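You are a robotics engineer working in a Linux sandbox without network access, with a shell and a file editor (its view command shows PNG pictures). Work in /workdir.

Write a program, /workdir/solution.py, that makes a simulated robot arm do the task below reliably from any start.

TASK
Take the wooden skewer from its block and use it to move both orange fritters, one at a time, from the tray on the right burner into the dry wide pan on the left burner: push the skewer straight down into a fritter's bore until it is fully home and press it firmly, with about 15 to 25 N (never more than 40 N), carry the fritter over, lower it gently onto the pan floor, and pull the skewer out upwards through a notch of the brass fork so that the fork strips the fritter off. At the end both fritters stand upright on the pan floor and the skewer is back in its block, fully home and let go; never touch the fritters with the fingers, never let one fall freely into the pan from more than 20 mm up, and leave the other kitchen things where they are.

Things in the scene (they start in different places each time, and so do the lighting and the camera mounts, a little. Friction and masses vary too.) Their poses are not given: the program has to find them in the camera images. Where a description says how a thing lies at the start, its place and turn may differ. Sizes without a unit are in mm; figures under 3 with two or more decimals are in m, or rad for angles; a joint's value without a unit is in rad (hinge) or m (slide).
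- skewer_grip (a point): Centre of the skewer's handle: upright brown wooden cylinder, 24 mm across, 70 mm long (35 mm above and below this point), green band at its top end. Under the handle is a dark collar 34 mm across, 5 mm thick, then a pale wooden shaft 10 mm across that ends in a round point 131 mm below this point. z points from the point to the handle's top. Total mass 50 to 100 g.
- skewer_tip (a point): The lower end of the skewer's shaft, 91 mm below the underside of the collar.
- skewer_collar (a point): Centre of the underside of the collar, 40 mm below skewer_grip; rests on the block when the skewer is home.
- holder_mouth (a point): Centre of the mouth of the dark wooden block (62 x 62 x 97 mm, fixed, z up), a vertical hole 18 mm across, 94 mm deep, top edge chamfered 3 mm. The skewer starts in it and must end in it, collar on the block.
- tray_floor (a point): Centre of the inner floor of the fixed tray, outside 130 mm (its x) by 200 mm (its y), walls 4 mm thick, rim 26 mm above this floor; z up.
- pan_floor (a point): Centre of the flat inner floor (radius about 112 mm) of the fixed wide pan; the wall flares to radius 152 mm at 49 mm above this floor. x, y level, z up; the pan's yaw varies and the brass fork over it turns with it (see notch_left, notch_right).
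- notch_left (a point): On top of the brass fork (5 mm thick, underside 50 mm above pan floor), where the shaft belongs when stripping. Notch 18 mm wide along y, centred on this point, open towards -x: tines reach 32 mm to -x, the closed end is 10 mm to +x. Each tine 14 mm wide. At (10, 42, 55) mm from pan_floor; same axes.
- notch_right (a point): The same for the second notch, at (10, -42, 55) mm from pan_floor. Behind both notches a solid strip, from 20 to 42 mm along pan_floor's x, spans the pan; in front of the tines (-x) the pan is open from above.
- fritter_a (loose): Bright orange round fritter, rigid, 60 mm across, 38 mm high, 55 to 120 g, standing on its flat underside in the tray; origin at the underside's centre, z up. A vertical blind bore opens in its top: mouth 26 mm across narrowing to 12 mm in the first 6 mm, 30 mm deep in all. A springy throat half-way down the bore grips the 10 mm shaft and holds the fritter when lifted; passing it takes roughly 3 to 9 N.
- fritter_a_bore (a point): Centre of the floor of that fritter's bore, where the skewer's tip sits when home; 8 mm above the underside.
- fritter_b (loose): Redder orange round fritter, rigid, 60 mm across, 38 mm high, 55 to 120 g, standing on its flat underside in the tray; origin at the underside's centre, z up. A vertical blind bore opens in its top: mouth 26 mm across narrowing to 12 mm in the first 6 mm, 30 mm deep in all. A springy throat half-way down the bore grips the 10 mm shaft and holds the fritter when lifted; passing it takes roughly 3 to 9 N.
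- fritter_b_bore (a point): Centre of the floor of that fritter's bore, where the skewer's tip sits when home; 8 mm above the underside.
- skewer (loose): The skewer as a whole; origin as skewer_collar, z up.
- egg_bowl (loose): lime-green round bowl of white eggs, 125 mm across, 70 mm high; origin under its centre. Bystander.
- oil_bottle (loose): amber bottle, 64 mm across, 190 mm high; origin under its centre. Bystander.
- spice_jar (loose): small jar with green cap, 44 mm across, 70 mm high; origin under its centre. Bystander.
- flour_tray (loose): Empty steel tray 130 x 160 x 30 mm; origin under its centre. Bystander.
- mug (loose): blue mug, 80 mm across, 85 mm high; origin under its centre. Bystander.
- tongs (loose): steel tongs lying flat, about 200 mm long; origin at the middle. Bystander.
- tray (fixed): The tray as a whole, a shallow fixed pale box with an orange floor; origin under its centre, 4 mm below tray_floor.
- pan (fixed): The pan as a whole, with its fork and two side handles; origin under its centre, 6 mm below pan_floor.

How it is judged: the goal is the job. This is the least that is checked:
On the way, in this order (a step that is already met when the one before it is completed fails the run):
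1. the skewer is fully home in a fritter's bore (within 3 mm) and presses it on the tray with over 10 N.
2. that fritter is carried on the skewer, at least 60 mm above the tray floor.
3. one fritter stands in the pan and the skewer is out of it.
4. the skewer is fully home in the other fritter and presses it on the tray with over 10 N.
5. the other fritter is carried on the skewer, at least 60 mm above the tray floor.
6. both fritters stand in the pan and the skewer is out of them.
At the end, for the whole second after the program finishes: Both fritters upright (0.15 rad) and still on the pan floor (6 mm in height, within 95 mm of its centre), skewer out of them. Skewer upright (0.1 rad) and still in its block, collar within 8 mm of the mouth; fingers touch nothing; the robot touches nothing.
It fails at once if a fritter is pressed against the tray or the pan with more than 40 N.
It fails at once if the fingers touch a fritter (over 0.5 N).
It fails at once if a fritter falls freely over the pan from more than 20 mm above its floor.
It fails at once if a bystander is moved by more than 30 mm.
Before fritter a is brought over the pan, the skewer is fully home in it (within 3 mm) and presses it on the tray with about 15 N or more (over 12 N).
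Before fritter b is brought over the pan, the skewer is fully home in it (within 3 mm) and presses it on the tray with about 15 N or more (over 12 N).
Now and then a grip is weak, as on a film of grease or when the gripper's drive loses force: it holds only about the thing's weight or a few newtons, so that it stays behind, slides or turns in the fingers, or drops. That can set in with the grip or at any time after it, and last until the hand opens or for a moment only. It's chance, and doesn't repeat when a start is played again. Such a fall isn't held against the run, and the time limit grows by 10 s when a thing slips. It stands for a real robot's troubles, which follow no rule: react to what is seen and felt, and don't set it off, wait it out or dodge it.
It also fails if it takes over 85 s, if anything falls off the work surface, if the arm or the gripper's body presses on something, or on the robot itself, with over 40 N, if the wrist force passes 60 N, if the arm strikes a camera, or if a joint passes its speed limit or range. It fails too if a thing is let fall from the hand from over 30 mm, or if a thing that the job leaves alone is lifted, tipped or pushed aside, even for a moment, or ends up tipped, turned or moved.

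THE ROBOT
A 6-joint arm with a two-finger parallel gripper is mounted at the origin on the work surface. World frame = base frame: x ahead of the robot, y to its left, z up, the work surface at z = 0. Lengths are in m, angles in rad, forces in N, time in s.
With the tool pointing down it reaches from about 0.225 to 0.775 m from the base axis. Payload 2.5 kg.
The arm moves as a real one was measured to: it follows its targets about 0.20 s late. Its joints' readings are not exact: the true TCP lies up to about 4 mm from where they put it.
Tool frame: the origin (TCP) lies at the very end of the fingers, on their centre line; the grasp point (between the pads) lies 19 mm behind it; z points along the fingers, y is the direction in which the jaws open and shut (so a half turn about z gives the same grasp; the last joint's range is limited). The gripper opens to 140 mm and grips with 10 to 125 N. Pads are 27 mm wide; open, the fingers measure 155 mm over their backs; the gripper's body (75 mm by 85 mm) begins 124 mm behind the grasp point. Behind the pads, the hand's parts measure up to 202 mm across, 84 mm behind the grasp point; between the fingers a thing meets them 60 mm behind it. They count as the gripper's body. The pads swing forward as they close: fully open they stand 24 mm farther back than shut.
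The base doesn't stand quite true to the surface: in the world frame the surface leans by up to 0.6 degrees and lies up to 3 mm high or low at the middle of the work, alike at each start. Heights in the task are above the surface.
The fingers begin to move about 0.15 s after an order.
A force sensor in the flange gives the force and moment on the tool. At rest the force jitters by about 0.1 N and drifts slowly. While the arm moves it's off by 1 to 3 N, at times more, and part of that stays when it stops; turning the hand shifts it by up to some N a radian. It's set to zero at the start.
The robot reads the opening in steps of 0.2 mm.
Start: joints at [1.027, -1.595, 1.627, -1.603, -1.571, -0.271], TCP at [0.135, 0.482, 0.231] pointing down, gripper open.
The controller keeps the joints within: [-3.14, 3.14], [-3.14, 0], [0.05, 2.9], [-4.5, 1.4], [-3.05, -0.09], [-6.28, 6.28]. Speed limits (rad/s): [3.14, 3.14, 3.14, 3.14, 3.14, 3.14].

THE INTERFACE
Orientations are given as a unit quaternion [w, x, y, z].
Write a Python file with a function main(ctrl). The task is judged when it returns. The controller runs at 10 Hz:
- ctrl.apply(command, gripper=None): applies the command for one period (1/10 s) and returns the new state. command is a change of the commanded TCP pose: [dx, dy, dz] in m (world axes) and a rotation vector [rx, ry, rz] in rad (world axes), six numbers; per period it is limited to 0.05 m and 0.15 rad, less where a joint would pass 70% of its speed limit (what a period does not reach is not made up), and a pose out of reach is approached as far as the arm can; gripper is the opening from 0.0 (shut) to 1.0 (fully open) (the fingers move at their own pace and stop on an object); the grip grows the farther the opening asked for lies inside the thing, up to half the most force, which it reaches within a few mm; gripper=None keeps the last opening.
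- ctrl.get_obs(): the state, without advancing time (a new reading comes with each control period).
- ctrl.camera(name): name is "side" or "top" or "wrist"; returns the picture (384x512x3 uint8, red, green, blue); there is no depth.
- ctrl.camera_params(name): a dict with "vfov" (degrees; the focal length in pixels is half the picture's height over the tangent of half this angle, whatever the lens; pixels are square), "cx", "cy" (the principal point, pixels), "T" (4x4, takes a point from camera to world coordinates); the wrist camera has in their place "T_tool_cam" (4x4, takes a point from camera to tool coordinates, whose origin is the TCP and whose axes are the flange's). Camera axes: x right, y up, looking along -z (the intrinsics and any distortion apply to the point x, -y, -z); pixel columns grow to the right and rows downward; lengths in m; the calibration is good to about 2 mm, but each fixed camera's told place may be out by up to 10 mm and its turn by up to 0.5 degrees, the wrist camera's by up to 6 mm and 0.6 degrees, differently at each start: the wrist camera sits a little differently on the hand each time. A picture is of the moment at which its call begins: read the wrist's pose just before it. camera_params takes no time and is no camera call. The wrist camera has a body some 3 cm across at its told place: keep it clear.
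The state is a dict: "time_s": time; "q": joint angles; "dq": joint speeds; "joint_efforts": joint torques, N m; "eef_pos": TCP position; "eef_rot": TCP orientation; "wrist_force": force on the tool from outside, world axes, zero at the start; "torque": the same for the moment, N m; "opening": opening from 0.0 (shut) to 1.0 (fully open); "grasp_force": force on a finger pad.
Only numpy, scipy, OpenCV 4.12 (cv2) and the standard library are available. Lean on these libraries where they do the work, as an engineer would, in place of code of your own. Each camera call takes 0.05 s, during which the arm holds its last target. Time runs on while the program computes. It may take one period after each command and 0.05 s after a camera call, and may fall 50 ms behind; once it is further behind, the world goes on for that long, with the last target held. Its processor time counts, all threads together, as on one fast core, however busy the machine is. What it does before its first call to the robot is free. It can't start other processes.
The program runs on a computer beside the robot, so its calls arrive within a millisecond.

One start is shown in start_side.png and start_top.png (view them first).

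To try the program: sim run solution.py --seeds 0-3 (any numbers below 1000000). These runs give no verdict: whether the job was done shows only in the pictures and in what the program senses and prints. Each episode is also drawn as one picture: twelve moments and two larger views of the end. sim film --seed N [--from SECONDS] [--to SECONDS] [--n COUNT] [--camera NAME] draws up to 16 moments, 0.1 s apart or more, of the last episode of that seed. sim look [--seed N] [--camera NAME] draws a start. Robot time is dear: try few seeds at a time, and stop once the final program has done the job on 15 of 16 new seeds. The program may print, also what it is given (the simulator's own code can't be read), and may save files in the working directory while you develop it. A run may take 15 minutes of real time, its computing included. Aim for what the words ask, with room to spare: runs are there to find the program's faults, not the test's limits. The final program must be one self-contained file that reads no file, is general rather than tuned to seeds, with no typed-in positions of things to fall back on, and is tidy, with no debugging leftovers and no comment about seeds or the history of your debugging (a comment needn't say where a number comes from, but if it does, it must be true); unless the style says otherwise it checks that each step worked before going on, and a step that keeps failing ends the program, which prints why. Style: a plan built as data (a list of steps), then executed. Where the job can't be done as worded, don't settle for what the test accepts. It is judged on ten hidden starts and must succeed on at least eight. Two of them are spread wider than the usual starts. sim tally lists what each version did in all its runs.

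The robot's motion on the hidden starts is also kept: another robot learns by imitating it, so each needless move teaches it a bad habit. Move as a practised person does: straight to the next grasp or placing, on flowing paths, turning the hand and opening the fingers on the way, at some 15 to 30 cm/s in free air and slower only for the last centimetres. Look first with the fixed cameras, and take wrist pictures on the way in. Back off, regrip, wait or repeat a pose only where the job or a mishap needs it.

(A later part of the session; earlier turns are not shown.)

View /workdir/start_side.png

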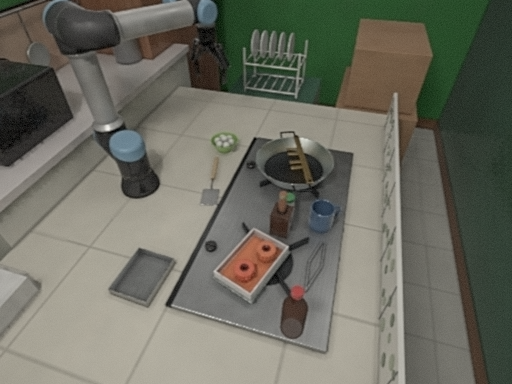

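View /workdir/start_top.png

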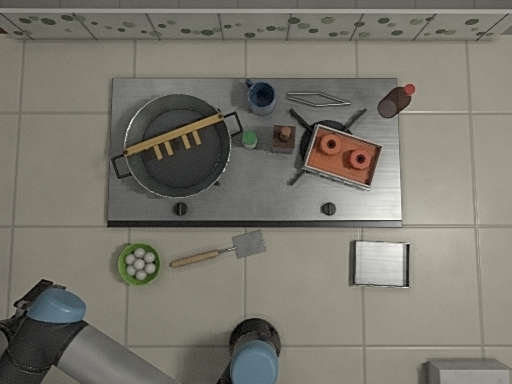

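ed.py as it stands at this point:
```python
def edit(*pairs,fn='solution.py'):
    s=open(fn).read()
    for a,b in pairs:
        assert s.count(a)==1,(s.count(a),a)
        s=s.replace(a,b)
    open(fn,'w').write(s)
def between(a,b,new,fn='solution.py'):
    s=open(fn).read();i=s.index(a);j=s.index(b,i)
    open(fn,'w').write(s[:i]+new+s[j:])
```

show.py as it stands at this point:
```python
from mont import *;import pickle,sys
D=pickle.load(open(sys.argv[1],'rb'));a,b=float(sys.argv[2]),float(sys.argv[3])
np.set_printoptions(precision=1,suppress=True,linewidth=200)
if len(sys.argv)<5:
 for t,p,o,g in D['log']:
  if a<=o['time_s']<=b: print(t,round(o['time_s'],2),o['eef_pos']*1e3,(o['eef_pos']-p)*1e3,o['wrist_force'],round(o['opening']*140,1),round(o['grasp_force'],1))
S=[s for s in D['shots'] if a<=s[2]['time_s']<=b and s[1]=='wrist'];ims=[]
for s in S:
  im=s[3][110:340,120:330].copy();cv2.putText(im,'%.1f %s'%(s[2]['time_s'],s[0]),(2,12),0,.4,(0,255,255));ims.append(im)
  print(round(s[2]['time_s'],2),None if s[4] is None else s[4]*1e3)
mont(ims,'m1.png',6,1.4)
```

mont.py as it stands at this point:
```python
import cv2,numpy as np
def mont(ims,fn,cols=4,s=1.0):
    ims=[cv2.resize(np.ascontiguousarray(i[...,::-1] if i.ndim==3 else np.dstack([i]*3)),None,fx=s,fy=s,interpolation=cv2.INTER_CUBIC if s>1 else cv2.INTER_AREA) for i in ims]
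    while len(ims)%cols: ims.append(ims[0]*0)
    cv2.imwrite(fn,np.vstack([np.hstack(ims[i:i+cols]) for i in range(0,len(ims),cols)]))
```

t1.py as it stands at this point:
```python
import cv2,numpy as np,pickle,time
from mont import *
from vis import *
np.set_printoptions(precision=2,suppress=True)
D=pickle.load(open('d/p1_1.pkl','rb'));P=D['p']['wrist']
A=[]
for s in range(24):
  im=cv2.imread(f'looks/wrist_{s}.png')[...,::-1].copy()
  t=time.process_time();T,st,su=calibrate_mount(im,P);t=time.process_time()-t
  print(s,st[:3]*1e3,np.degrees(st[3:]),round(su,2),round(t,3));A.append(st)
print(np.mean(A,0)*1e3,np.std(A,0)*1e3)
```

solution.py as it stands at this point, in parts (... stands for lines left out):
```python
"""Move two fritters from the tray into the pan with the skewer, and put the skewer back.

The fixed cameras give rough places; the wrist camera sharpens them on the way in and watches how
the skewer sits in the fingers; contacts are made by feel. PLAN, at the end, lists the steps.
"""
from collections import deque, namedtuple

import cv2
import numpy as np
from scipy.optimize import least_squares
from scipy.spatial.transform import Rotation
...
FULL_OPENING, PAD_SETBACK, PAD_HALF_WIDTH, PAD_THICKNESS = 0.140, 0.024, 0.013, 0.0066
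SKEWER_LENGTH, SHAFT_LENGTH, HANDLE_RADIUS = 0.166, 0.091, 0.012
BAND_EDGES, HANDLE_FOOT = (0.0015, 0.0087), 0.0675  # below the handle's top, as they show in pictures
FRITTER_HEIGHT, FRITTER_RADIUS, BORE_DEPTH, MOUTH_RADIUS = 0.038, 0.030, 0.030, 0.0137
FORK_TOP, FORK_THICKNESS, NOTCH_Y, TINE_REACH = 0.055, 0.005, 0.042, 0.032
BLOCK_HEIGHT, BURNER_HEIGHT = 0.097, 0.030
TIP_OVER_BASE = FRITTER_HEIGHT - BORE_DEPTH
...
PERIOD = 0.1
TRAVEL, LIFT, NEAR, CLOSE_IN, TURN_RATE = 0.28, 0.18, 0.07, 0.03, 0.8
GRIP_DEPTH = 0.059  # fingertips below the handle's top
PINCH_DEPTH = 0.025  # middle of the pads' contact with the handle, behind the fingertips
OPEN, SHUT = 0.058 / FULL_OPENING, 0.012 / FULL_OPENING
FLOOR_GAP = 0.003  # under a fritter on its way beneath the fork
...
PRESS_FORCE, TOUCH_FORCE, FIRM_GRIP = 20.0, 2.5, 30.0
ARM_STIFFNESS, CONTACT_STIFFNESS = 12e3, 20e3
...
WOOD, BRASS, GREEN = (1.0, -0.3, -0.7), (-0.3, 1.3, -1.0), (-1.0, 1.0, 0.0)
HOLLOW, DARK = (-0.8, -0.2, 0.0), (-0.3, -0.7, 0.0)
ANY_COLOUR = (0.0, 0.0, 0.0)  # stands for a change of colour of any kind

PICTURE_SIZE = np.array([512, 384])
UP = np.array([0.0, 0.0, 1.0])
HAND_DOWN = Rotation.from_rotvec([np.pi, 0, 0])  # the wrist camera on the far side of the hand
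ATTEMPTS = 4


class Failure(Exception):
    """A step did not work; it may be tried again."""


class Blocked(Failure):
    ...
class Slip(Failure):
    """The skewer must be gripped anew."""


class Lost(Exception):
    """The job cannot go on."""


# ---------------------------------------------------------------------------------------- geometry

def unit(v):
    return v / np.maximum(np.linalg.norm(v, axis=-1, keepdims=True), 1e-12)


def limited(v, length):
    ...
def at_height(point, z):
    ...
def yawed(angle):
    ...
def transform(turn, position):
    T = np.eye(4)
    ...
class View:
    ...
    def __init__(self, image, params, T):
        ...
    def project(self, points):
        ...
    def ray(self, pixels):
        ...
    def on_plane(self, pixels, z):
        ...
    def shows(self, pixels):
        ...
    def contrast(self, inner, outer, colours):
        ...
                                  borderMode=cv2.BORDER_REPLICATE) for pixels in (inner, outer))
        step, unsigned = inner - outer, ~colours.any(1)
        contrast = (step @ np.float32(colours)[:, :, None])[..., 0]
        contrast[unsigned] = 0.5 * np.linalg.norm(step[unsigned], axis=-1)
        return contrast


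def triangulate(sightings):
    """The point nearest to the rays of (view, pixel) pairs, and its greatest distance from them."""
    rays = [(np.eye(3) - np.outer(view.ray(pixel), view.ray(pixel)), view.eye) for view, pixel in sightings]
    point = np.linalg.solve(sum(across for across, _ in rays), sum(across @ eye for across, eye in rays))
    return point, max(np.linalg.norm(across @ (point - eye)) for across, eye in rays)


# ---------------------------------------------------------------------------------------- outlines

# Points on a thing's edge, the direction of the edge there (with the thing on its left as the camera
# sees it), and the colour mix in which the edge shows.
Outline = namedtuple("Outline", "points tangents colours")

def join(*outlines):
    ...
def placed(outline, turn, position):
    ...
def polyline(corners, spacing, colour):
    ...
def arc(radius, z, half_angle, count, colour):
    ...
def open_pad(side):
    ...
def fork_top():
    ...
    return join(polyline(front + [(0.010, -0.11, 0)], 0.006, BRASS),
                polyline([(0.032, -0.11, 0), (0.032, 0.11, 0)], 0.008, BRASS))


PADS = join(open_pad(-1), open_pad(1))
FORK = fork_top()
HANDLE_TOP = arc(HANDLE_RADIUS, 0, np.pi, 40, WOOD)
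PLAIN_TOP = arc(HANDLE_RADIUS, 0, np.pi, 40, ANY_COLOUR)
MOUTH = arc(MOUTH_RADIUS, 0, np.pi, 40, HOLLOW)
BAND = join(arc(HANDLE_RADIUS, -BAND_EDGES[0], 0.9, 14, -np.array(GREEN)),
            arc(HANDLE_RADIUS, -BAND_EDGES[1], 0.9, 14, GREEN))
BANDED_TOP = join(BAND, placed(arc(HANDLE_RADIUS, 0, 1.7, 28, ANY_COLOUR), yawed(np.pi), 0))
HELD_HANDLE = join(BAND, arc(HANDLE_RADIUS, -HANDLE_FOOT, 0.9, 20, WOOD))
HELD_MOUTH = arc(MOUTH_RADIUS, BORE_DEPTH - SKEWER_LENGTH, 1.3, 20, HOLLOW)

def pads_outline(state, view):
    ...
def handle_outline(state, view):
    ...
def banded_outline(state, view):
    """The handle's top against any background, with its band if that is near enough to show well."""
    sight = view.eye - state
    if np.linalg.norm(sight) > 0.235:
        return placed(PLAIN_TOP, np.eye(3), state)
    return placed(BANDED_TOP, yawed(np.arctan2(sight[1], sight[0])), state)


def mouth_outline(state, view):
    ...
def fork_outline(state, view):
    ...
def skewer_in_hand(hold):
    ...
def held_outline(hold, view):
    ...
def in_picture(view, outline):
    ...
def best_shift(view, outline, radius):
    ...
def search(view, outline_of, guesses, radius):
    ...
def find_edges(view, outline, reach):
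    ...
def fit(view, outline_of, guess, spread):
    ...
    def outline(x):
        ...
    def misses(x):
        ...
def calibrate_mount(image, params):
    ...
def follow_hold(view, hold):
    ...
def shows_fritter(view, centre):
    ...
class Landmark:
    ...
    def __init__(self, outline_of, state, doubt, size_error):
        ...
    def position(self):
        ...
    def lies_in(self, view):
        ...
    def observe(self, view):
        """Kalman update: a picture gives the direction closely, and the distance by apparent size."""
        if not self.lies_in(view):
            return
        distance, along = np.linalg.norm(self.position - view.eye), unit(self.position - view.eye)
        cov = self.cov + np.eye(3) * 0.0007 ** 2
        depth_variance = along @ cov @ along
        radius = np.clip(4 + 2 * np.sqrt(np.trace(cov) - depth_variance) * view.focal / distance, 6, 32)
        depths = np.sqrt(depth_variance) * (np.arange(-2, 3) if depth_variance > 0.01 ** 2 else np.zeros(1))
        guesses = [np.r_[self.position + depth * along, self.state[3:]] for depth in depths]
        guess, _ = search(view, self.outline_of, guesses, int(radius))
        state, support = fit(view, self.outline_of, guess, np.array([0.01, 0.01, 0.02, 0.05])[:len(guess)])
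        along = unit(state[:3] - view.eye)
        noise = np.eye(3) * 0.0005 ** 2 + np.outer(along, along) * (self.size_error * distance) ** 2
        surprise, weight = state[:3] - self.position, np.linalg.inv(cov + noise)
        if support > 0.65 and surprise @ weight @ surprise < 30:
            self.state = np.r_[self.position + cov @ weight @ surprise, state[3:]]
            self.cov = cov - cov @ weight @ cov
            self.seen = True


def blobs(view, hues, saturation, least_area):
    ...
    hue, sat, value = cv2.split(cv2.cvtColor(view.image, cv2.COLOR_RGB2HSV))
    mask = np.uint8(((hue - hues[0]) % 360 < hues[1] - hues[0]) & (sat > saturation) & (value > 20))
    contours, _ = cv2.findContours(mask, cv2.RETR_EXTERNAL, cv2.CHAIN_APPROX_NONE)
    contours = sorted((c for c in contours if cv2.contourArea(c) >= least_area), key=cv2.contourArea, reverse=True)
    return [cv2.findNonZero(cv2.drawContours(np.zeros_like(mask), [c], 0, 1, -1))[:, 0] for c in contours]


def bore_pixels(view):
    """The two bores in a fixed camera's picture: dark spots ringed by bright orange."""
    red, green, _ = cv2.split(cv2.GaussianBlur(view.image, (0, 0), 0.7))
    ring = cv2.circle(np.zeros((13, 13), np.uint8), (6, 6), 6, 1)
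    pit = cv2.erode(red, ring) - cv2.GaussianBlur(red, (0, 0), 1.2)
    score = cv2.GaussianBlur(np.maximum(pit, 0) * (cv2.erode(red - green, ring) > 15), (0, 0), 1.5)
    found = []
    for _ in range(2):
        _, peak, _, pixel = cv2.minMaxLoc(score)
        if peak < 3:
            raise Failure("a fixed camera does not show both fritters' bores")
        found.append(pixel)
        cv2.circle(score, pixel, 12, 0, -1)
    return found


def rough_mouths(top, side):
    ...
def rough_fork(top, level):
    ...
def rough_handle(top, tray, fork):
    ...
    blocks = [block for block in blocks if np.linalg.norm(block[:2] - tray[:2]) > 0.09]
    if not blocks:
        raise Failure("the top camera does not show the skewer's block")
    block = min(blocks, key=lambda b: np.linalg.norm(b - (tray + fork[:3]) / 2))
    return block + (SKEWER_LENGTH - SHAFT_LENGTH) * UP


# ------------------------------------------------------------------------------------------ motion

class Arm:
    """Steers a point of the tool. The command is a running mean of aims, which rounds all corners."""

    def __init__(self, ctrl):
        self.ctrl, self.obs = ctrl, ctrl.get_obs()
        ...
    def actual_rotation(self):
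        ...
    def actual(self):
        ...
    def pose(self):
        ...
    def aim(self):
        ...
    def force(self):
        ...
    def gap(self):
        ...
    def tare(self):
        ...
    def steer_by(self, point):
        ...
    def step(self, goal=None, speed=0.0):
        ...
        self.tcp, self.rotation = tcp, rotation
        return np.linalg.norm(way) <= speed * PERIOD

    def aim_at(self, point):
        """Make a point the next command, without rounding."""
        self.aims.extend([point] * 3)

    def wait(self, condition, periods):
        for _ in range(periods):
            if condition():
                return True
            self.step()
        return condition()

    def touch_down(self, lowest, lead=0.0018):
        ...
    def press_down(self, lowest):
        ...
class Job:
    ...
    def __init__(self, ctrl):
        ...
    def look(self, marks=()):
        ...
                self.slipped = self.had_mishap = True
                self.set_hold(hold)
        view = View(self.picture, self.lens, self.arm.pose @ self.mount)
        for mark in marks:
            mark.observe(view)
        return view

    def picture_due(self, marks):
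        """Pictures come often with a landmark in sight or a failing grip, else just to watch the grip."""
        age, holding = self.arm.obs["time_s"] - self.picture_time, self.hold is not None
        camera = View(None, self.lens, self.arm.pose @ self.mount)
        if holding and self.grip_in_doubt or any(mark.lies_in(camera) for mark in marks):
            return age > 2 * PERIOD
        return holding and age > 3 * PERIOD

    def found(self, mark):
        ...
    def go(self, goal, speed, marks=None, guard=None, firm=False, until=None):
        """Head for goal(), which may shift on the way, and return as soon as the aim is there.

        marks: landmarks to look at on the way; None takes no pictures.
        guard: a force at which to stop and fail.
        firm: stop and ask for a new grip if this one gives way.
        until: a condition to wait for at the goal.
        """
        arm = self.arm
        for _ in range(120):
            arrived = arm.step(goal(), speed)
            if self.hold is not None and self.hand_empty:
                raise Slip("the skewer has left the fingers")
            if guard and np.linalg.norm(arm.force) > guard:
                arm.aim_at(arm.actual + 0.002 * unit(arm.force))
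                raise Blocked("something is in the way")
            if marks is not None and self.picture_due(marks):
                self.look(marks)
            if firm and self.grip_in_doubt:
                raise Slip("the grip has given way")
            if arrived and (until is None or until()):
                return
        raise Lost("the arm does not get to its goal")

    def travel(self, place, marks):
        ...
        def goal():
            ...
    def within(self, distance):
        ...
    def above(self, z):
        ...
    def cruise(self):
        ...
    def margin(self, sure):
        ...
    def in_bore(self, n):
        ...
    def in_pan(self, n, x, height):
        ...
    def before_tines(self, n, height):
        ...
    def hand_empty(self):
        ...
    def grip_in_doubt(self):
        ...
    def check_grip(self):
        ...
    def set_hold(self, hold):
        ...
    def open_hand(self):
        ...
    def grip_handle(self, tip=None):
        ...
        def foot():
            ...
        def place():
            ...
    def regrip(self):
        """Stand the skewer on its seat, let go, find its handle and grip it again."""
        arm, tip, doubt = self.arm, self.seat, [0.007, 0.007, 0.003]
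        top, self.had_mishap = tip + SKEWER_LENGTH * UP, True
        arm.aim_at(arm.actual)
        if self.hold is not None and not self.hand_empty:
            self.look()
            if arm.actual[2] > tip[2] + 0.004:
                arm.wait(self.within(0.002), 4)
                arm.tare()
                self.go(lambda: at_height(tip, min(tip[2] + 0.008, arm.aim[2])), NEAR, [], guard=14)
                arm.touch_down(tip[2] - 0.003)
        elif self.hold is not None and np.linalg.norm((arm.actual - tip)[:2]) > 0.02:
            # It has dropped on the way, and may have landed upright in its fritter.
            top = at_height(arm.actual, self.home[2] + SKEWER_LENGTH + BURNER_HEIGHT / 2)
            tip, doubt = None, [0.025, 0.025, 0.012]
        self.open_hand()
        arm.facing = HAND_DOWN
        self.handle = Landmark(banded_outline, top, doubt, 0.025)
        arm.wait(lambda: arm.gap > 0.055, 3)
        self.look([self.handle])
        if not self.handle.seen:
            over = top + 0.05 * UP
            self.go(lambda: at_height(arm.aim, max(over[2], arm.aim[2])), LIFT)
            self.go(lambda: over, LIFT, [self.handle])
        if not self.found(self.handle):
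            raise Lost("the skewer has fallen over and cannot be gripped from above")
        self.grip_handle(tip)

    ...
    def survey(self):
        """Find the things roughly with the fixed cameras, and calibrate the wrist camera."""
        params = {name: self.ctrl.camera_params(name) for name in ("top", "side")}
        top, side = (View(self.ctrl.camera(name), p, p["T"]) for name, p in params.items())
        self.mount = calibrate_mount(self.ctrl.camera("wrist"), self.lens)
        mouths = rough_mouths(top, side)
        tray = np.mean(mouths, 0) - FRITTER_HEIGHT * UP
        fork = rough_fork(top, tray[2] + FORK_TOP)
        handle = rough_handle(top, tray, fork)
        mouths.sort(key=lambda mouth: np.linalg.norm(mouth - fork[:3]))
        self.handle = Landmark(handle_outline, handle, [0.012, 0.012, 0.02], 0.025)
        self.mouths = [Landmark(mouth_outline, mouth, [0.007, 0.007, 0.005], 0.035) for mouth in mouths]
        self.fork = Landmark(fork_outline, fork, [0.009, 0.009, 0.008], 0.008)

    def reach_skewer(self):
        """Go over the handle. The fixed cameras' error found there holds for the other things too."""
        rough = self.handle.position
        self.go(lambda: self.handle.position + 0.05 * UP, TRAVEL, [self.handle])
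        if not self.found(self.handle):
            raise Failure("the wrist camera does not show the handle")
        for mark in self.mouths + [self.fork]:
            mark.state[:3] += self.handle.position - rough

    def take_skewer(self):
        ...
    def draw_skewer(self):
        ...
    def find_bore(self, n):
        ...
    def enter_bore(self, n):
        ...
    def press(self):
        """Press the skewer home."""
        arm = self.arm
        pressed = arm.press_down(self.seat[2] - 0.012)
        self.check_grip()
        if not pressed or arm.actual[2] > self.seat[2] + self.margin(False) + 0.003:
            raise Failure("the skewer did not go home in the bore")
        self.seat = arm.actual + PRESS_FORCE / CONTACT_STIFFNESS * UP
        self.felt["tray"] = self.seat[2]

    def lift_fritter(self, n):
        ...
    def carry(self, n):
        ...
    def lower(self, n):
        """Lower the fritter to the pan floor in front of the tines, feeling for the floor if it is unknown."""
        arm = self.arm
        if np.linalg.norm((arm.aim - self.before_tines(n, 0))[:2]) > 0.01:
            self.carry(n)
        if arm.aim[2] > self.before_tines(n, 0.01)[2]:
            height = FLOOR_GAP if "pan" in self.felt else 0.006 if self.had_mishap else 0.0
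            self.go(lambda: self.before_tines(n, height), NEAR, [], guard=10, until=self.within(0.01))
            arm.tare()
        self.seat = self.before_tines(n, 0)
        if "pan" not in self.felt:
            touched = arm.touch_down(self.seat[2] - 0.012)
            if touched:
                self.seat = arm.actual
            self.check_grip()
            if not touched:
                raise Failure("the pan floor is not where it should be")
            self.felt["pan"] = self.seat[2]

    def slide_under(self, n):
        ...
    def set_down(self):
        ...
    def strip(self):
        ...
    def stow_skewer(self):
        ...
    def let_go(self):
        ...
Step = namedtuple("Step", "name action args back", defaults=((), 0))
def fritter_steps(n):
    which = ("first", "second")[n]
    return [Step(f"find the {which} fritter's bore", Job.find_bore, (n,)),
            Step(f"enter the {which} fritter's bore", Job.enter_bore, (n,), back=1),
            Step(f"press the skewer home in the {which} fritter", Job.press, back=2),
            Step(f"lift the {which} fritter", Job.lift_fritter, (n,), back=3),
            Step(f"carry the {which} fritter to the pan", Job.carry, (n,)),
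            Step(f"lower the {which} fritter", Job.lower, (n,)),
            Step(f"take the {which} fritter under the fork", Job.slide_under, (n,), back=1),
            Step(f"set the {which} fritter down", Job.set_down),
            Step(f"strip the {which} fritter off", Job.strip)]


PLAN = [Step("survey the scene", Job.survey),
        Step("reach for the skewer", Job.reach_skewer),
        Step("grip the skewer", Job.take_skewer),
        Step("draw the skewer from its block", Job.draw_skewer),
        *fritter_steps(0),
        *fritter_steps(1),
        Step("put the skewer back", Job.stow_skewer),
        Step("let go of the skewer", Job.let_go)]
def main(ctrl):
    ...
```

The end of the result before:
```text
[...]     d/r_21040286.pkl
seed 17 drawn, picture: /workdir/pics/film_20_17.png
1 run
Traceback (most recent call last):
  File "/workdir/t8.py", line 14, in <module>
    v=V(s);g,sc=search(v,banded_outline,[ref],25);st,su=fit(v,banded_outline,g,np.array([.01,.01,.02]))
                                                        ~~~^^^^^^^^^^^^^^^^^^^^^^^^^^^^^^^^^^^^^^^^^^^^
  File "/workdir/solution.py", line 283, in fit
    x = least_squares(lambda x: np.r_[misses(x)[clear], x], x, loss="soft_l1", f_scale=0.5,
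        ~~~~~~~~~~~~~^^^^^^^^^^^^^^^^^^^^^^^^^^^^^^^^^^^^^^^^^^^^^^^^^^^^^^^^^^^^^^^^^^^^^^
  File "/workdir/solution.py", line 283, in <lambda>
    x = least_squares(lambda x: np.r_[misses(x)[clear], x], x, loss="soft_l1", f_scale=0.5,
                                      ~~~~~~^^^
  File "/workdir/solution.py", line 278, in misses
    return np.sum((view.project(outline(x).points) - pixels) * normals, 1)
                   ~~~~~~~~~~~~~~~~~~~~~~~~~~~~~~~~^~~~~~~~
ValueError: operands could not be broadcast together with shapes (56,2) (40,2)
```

```bash
cd /workdir; python3 - <<'E'
from ed import *
edit(('''    """The handle's top against any background, with its band if that is near enough to show well."""
    sight = view.eye - state
    if np.linalg.norm(sight) > 0.235:
        return placed(PLAIN_TOP, np.eye(3), state)
''','''    """The handle's top against any background, from close enough for its band to show."""
    sight = view.eye - state
'''),('PLAIN_TOP = arc(HANDLE_RADIUS, 0, np.pi, 40, ANY_COLOUR)\n',''),('over = top + 0.05 * UP','over = top + 0.03 * UP'),('support > 0.65 and','support > 0.58 and'))
E
python3 show.py d/r_21040286.pkl 3.7 6.3 | cut -c1-110; python3 show.py d/r_21040286.pkl 13 18 | cut -c1-110
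```

View /workdir/m1.png

```text
take_skewer 3.7 [427.5  47.6 131.9] [0.  0.  0.2] [3.4 1.2 0.9] 23.5 16.7
take_skewer 3.8 [427.6  47.6 131.9] [0.1 0.  0.2] [ 1.7 -1.1  4.8] 22.7 60.7
draw_skewer 3.95 [427.5  47.6 132.1] [-0.   0.  -5.5] [ 3.5 -1.9 -0.7] 22.7 60.8
draw_skewer 4.05 [427.4  47.6 134.9] [ -0.2   0.  -14.7] [ 3.4 -1.6 -1.6] 24.3 0.1
draw_skewer+ 4.2 [427.9  47.6 143.8] [ 0.5 -0.1  8.9] [ 2.9 -1.4  1.7] 24.5 0.0
draw_skewer+ 4.3 [427.7  47.6 141. ] [ 0.3 -0.   6.1] [ 2.9 -1.4  0.1] 34.4 0.0
draw_skewer+ 4.4 [427.4  47.6 137.6] [ 0.1 -0.   2.6] [ 3.1 -1.4  0.1] 57.1 0.0
draw_skewer+ 4.55 [427.3  47.7 135.5] [ 0.3 -0.1  1.1] [ 3.1 -1.7  0.3] 57.9 0.0
draw_skewer+ 4.65 [427.2  47.7 134.9] [ 0.5 -0.1  1. ] [ 2.9 -1.4  0.2] 57.9 0.0
draw_skewer+ 4.75 [426.9  47.8 134.4] [ 0.6 -0.2  1. ] [ 2.8 -1.4  0.2] 48.2 0.0
draw_skewer+ 4.85 [426.6  47.9 133.9] [ 0.3 -0.   0.5] [ 1.1 -3.9 10. ] 23.5 16.9
draw_skewer+ 4.95 [426.7  47.9 134. ] [ 0.4 -0.1  0.6] [ 1.9 -1.4  7.8] 22.5 60.6
draw_skewer 5.1 [426.5  48.  134. ] [ 0.2 -0.  -5.4] [ 2.7 -1.2 -0.7] 22.9 45.1
draw_skewer 5.2 [426.2  48.1 136.7] [ -0.2   0.  -14.7] [ 2.6 -1.6 -1.3] 23.7 9.9
draw_skewer+ 5.35 [426.7  48.  145.5] [ 0.5 -0.1  8.8] [ 3.  -1.2  1.2] 23.7 9.5
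draw_skewer+ 5.45 [426.5  48.  142.7] [ 0.3 -0.   6.1] [ 3.  -1.4  0.2] 33.6 0.0
draw_skewer+ 5.55 [426.2  48.1 139.3] [ 0.1 -0.   2.6] [ 2.8 -1.5  0.1] 56.9 0.0
draw_skewer+ 5.7 [426.2  48.1 137.3] [-0.3  0.3  1.2] [ 3.  -1.3  0.5] 57.9 0.0
draw_skewer+ 5.8 [426.3  47.9 136.6] [-0.4  0.4  1.2] [ 3.1 -1.4  0.5] 57.9 0.0
draw_skewer+ 5.9 [426.6  47.7 135.9] [-0.5  0.5  1.3] [ 2.8 -1.4  0.3] 48.2 0.0
draw_skewer+ 6.0 [426.8  47.4 135.3] [-0.2  0.3  0.6] [3.7 1.  1.5] 23.5 15.5
draw_skewer+ 6.1 [427.   47.4 135.3] [-0.   0.2  0.6] [-1.3  1.1 11.5] 22.5 60.5
draw_skewer 6.25 [427.   47.3 135.4] [ 0.   0.1 -5.2] [ 3.2 -1.  -0.1] 22.5 60.8
3.8 None
4.05 [ -1.3  -0.6 -58.8  -1.    2. ]
4.4 None
4.95 None
5.2 [  0.   -0.3 -58.4  -3.    7.1]
5.55 None
6.1 None
press 13.0 [ 553.5 -200.1  156.6] [ 0.8 -0.3  1.8] [ 2.3  0.  17.3] 24.5 8.8
press 13.1 [ 553.5 -200.2  156.6] [ 0.8 -0.3  1.8] [ 2.3  0.4 18.4] 24.5 9.2
press 13.2 [ 553.6 -200.1  156.6] [ 0.9 -0.3  1.8] [ 2.5  0.1 18.9] 24.5 9.5
press+ 13.35 [ 553.6 -200.2  156.6] [-0.3  0.2  0.1] [ 1.9 -0.  17.2] 24.5 8.9
press+ 13.45 [ 553.7 -200.2  156.6] [-0.3  0.1 -0. ] [ 3.  -1.6  0.7] 34.4 0.0
press+ 13.55 [ 553.7 -200.2  156.2] [-0.3  0.1 -0.4] [ 2.7 -1.3  0.5] 57.1 0.0
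press+ 13.7 [ 553.9 -200.2  156.6] [-0.  -0.1 -3.3] [ 2.7 -1.5  0.1] 57.9 0.0
press+ 13.8 [ 553.9 -200.2  158.2] [ 0.  -0.2 -5.1] [ 2.7 -1.3 -0. ] 57.9 0.0
press+ 13.9 [ 553.9 -200.1  160.8] [ 0.1 -0.3 -5.8] [ 2.7 -1.5 -0.5] 57.9 0.0
press+ 14.0 [ 553.9 -200.   163.7] [ 0.1 -0.1 -2.8] [ 2.9 -1.2 -0.3] 57.9 0.0
press+ 14.1 [ 553.9 -199.9  165.5] [ 0.1 -0.1 -1.1] [ 3.2 -1.4  0.3] 48.2 0.0
press+ 14.2 [ 553.9 -199.9  166.2] [ 0.1 -0.  -0.4] [4.3 4.2 2.7] 23.3 13.2
press+ 14.3 [ 553.8 -199.8  166.4] [ 0.   0.  -0.2] [ 3.1 -1.4 -1.2] 22.5 63.2
press 14.45 [ 553.8 -199.8  166.4] [0.  0.  2.7] [ 3.  -1.3  1. ] 22.5 63.2
press 14.55 [ 554.1 -199.9  165.7] [ 0.3 -0.   2. ] [ 2.8 -0.3  7.2] 22.5 64.1
press 14.65 [ 553.9 -199.8  164.6] [0.1 0.1 1.2] [ 3.1 -1.1  1.8] 23.5 17.0
press 14.75 [ 553.9 -199.8  163.9] [0.1 0.1 1.9] [ 3.  -0.6  1.6] 23.5 15.9
press 14.85 [ 553.9 -199.8  163. ] [0.1 0.1 1.7] [ 3.1 -0.6  1.3] 23.5 15.9
press 14.95 [ 553.9 -199.8  162.2] [0.1 0.1 1.7] [ 2.6 -0.7  1.5] 23.5 15.9
press 15.05 [ 553.9 -199.8  161.3] [0.1 0.  1.8] [ 3.1 -0.8  1.4] 23.5 15.9
press 15.15 [ 553.9 -199.8  160.4] [0.1 0.  1.8] [ 3.1 -0.8  1.9] 23.5 15.9
press 15.25 [ 553.9 -199.8  159.6] [0.1 0.1 1.7] [ 3.1 -0.6  1.8] 23.5 15.9
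press 15.35 [ 553.9 -199.8  158.7] [0.1 0.  1.7] [ 3.1 -1.   1.8] 23.5 15.9
press 15.45 [ 553.9 -199.8  157.8] [0.1 0.1 1.8] [ 2.9 -1.1  1.7] 23.5 15.9
press 15.55 [ 554.  -199.8  157.1] [0.2 0.  1.9] [ 2.4 -0.2  7.3] 23.7 17.1
press 15.65 [ 554.3 -199.9  156.9] [ 0.5 -0.1  2.1] [ 2.3  0.4 13.2] 23.7 16.8
press 15.75 [ 554.5 -200.   156.7] [ 0.7 -0.2  1.9] [ 2.   1.  16.9] 23.7 16.6
press 15.85 [ 554.6 -200.   156.6] [ 0.8 -0.2  1.9] [ 2.   1.  18.3] 23.9 16.3
press 15.95 [ 554.6 -200.   156.5] [ 0.8 -0.1  1.8] [ 2.1  0.9 19.4] 23.9 16.1
press 16.05 [ 554.7 -200.   156.6] [ 0.9 -0.2  1.9] [ 1.9  1.3 19.8] 23.9 16.0
press+ 16.2 [ 554.7 -200.   156.6] [-0.3  0.2  0. ] [ 1.7  1.2 18.2] 23.9 15.4
press+ 16.3 [ 554.8 -200.2  156.6] [-0.2  0.   0. ] [ 2.9 -2.1  1. ] 33.8 0.2
press+ 16.4 [ 554.7 -200.1  156.2] [-0.3  0.1 -0.3] [ 3.2 -1.3  0.7] 56.9 0.0
press+ 16.55 [ 554.9 -200.2  156.6] [ 0.2  0.  -3.3] [ 2.8 -1.2  0. ] 57.9 0.0
press+ 16.65 [ 554.8 -200.2  158.2] [ 0.4  0.  -5.2] [ 3.2 -1.5  0. ] 57.9 0.0
press+ 16.75 [ 554.6 -200.2  160.9] [ 0.5 -0.  -5.9] [ 3.1 -1.3  0.2] 57.9 0.0
press+ 16.85 [ 554.4 -200.2  163.9] [ 0.3 -0.  -2.9] [ 3.  -1.5  0.2] 57.9 0.0
press+ 16.95 [ 554.3 -200.2  165.6] [ 0.2 -0.  -1.2] [ 3.1 -1.3  0.1] 48.2 0.0
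press+ 17.05 [ 554.2 -200.1  166.4] [ 0.1  0.  -0.4] [ 1.8 -3.6  2.5] 23.3 13.0
press+ 17.15 [ 554.2 -200.1  166.6] [ 0.   0.  -0.2] [ 2.9 -1.3 -0.6] 22.5 63.0
press 17.3 [ 554.1 -200.1  166.5] [0.  0.  2.6] [ 2.8 -1.2  1.2] 22.5 63.0
press 17.4 [ 554.4 -200.2  166.1] [ 0.3 -0.1  2.2] [ 1.2  0.4 12.4] 22.5 64.1
press 17.5 [ 554.6 -200.3  165.8] [ 0.4 -0.1  1.8] [-0.1  1.3 18.3] 22.5 64.7
press 17.6 [ 554.6 -200.3  165.7] [ 0.5 -0.2  1.7] [-0.3  1.5 19.9] 22.5 64.8
press 17.7 [ 554.6 -200.3  165.7] [ 0.5 -0.1  1.7] [-0.5  1.8 20.5] 22.5 64.9
lift_fritter0 17.85 [ 554.5 -200.3  165.9] [ 0.3 -0.1 -4.1] [-0.1  0.9 13.9] 22.5 64.8
lift_fritter0 17.95 [ 554.1 -200.1  167.5] [ -0.2   0.2 -14.5] [ 2.5 -1.1 -1.1] 24.3 0.0
13.2 [  0.   -0.3 -58.4  -6.5   2.1]
13.55 None
14.3 None
16.05 [ -0.5  -0.2 -59.2 -11.6   3.8]
16.4 None
17.15 None
17.7 [ -0.8  -0.1 -59.2 -14.7   5.4]
17.95 [ -0.8  -0.1 -59.2 -14.7   5.4]
```

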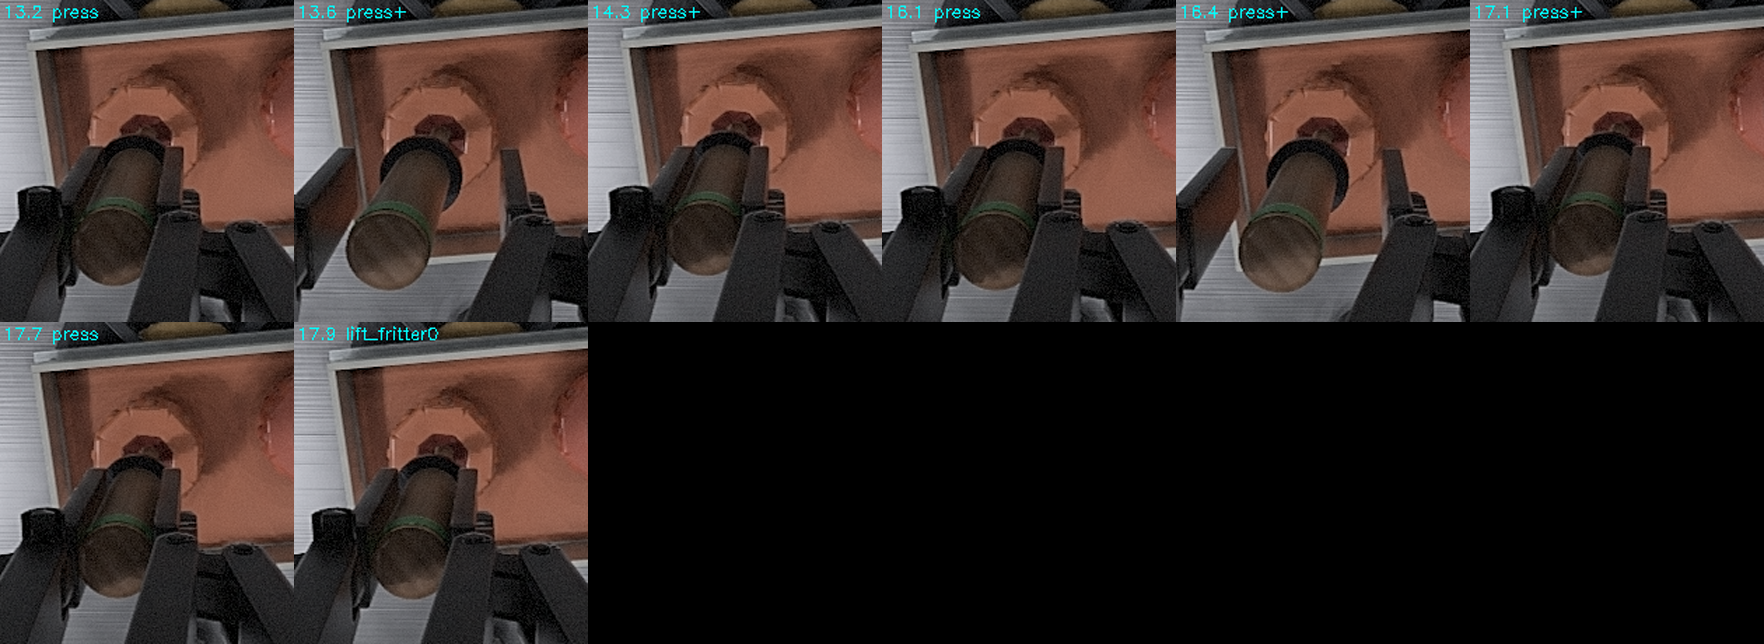

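```bash
cd /workdir; cat > t9.py <<'E'
import pickle,glob
from solution import *
np.set_printoptions(precision=1,suppress=True,linewidth=200)
for fn in sorted(glob.glob('d/r_*')):
  D=pickle.load(open(fn,'rb'));P=D['p']
  top,side=[View([s for s in D['shots'] if s[1]==c][0][3],P[c],P[c]['T']) for c in('top','side')]
  m=rough_mouths(top,side);z=np.mean(m,0)[2]+.017;out=[]
  for z0 in(.055,.16):
    f=rough_fork(top,z0)
    for _ in range(2): f,su=fit(top,fork_outline,f,np.array([.03,.03,.06,.05]))
    out.append((round(f[2]*1e3),round(su,2)))
  print(fn,round(z*1e3),out)
E
python3 t9.py; time (for s in $(seq 100 179); do for c in top side wrist; do f=$(sim look --seed $s --camera $c | awk '{print $2}'); mv $f looks/${c}_$s.png; done; done); sim tally
```

```text
d/r_19901779.pkl 98 [(96, np.float64(1.0)), (96, np.float64(1.0))]
d/r_19938633.pkl 105 [(103, np.float64(1.0)), (103, np.float64(1.0))]
d/r_19938887.pkl 112 [(106, np.float64(1.0)), (103, np.float64(1.0))]
d/r_20142517.pkl 111 [(108, np.float64(0.99)), (109, np.float64(0.99))]
d/r_20146424.pkl 117 [(113, np.float64(1.0)), (111, np.float64(1.0))]
d/r_20191281.pkl 103 [(107, np.float64(1.0)), (106, np.float64(1.0))]
d/r_20210186.pkl 109 [(107, np.float64(1.0)), (108, np.float64(1.0))]
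d/r_20268261.pkl 104 [(104, np.float64(1.0)), (104, np.float64(1.0))]
d/r_20289769.pkl 103 [(104, np.float64(1.0)), (102, np.float64(1.0))]
d/r_20708872.pkl 89 [(103, np.float64(1.0)), (103, np.float64(1.0))]
d/r_20712529.pkl 110 [(108, np.float64(1.0)), (108, np.float64(1.0))]
d/r_20714880.pkl 99 [(107, np.float64(1.0)), (106, np.float64(1.0))]
d/r_20758765.pkl 105 [(101, np.float64(1.0)), (101, np.float64(1.0))]
d/r_20852106.pkl 93 [(106, np.float64(1.0)), (108, np.float64(1.0))]
d/r_21040286.pkl 93 [(106, np.float64(1.0)), (108, np.float64(1.0))]
version 1, probe0.py: 2 runs, on seeds 1-2; peak wrist force 0 N, highest fall 0 mm, largest shift of a thing to be left alone 0 mm
version 2, probe1.py: 2 runs, on seeds 1-2; peak wrist force 2 N, highest fall 0 mm, largest shift of a thing to be left alone 0 mm
version 3, exp.py: 1 runs, on seeds 3; peak wrist force 54 N, highest fall 6 mm, largest shift of a thing to be left alone 0 mm
version 4, dev.py: 3 runs, on seeds 4-6; peak wrist force 21 N, highest fall 6 mm, largest shift of a thing to be left alone 0 mm
version 5, dev.py: 6 runs, on seeds 7-12; peak wrist force 22 N, highest fall 7 mm, largest shift of a thing to be left alone 0 mm
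version 6, dev.py: 4 runs, on seeds 13-16; peak wrist force 22 N, highest fall 6 mm, largest shift of a thing to be left alone 0 mm
version 7, dev.py: 1 runs, on seeds 17; peak wrist force 19 N, highest fall 8 mm, largest shift of a thing to be left alone 0 mm
version 8, dev.py: 1 runs, on seeds 17; peak wrist force 21 N, highest fall 6 mm, largest shift of a thing to be left alone 0 mm
The program as it stands hasn't run.

real	7m2.581s
user	0m8.786s
sys	0m2.368s
```

```bash
cd /workdir; python3 - <<'E'
from ed import *
between('def triangulate','# -----------------------------------------------------------------------------------'[:20],'')
between('def bore_pixels','# ------------------------------------------------------------------------------------------ motion','''def rough_fork(top):
    """The fork in the top camera's picture; its apparent size gives its height."""
    guesses = []
    for blob in blobs(top, (25, 62), 0.22, 200)[:5]:
        points = top.on_plane(blob, FORK_TOP)
        length = np.linalg.eigh(np.cov(points[:, :2].T))[1][:, 1]
        guesses += [np.r_[points.mean(0), np.arctan2(-s * length[0], s * length[1])] for s in (-1, 1)]
    if guesses:
        fork, _ = search(top, fork_outline, guesses, 14)
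        for _ in range(2):
            fork, support = fit(top, fork_outline, fork, np.array([0.03, 0.03, 0.06, 0.05]))
        if support > 0.7:
            return fork
    raise Failure("the top camera does not show the fork")


def rough_mouths(top, level):
    """The two bores' mouths: dark spots ringed by bright orange."""
    red, green, _ = cv2.split(cv2.GaussianBlur(top.image, (0, 0), 0.7))
    ring = cv2.circle(np.zeros((15, 15), np.uint8), (7, 7), 7, 1)
    pit = cv2.erode(red, ring) - cv2.GaussianBlur(red, (0, 0), 1.2)
    score = cv2.GaussianBlur(np.maximum(pit, 0) * (cv2.erode(red - green, ring) > 15), (0, 0), 1.5)
    mouths = []
    for _ in range(2):
        _, peak, _, pixel = cv2.minMaxLoc(score)
        if peak < 2:
            raise Failure("the top camera does not show both fritters' bores")
        mouths.append(top.on_plane(pixel, level))
        cv2.circle(score, pixel, 14, 0, -1)
    return mouths


def rough_handle(top, tray, pan):
    """The handle's top: over the brown patch of the block's size that lies most nearly between tray and pan."""
    level = tray[2] - BURNER_HEIGHT + BLOCK_HEIGHT
    blocks = []
    for blob in blobs(top, (-25, 33), 0.18, 200):
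        centre, sides, _ = cv2.minAreaRect(np.float32(top.on_plane(blob, level)[:, :2]))
        if 0.04 < min(sides) and max(sides) < 0.11 and np.linalg.norm(centre - pan[:2]) > 0.15:
            blocks.append(top.on_plane(blob.mean(0), level))
    if not blocks:
        raise Failure("the top camera does not show the skewer's block")
    block = min(blocks, key=lambda b: np.linalg.norm(b - (tray + pan) / 2))
    return block + (SKEWER_LENGTH - SHAFT_LENGTH) * UP


''')
between('        """Find the things roughly','        mouths.sort','''        """Find the things roughly with the top camera, and calibrate the wrist camera."""
        params = self.ctrl.camera_params("top")
        top = View(self.ctrl.camera("top"), params, params["T"])
        self.mount = calibrate_mount(self.ctrl.camera("wrist"), self.lens)
        fork = rough_fork(top)
        pan = fork[:3] - FORK_TOP * UP
        mouths = rough_mouths(top, pan[2] + FRITTER_HEIGHT)  # tray and pan stand on like burners
        handle = rough_handle(top, np.mean(mouths, 0) - FRITTER_HEIGHT * UP, pan)
''')
edit(('The fixed cameras give rough places','The top camera gives rough places'),("The fixed cameras' error","The top camera's error"),
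('[0.012, 0.012, 0.02], 0.025','[0.012, 0.012, 0.011], 0.025'),
('ATTEMPTS = 4','ATTEMPTS = 5'),('Job.take_skewer)','Job.take_skewer, back=1)'),
('self.seat[2] - 0.012)\n        self.check_grip()\n        if not pressed','self.seat[2] - 0.018)\n        self.check_grip()\n        if not pressed'),
('''    def wait(self, cond''','''    def halt(self):
        """Come to rest about where the arm's lag carries it anyway."""
        self.aim_at(0.3 * self.actual + 0.7 * np.mean(self.aims, 0))

    def wait(self, cond'''),
('''        arm.aim_at(arm.actual)
        if self.hold is not None and not self.hand_empty:
            self.look()
            if arm.actual[2] > tip[2] + 0.004:
                arm.wait(self.within(0.002), 4)
''','''        arm.halt()
        arm.wait(self.within(0.002), 5)
        if self.hold is not None and not self.hand_empty:
            self.look()
            if arm.actual[2] > tip[2] + 0.004:
'''),
('''    def picture_due(self, marks):
        """Pictures come often with a landmark in sight or a failing grip, else just to watch the grip."""''','''    def picture_due(self, marks, eager):
        """Pictures come often with a landmark in sight or a grip on trial, else just to watch the grip."""'''),
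('if holding and self.grip_in_doubt or any','if eager or (holding and self.grip_in_doubt) or any'),
('self.picture_due(marks)','self.picture_due(marks, firm)'))
E
cat > t10.py <<'E'
import pickle,glob,time,re
from mont import *
from solution import *
np.set_printoptions(precision=3,suppress=True,linewidth=200)
P=pickle.load(open('d/p1_2.pkl','rb'))['p'];ims=[];Z=[]
for s in list(range(24))+list(range(100,180)):
  im=cv2.imread(f'looks/top_{s}.png')[...,::-1].copy();top=View(im,P['top'],P['top']['T'])
  try:
    M=calibrate_mount(cv2.imread(f'looks/wrist_{s}.png')[...,::-1].copy(),P['wrist'])
    f=rough_fork(top);pan=f[:3]-.055*UP;m=rough_mouths(top,pan[2]+.038);h=rough_handle(top,np.mean(m,0)-.038*UP,pan)
  except Failure as e: print(s,e);continue
  Z.append(np.r_[f[2:],(M-P['wrist']['T_tool_cam'])[:3,3]])
  for p in top.project(np.vstack([f[:3],h,m])): cv2.circle(im,tuple(np.int32(p+.5)),1,(0,255,255),-1)
  c=np.int32(top.project(h));ims.append(im[95:215,160:385])
print(np.min(Z,0),np.max(Z,0),np.std(Z,0))
mont(ims,'m1.png',8,1)
E
python3 t10.py
```

View /workdir/m1.png

```text
[ 0.078 -0.38  -0.006 -0.008 -0.005] [0.143 0.421 0.006 0.006 0.006] [0.014 0.241 0.003 0.003 0.003]
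```

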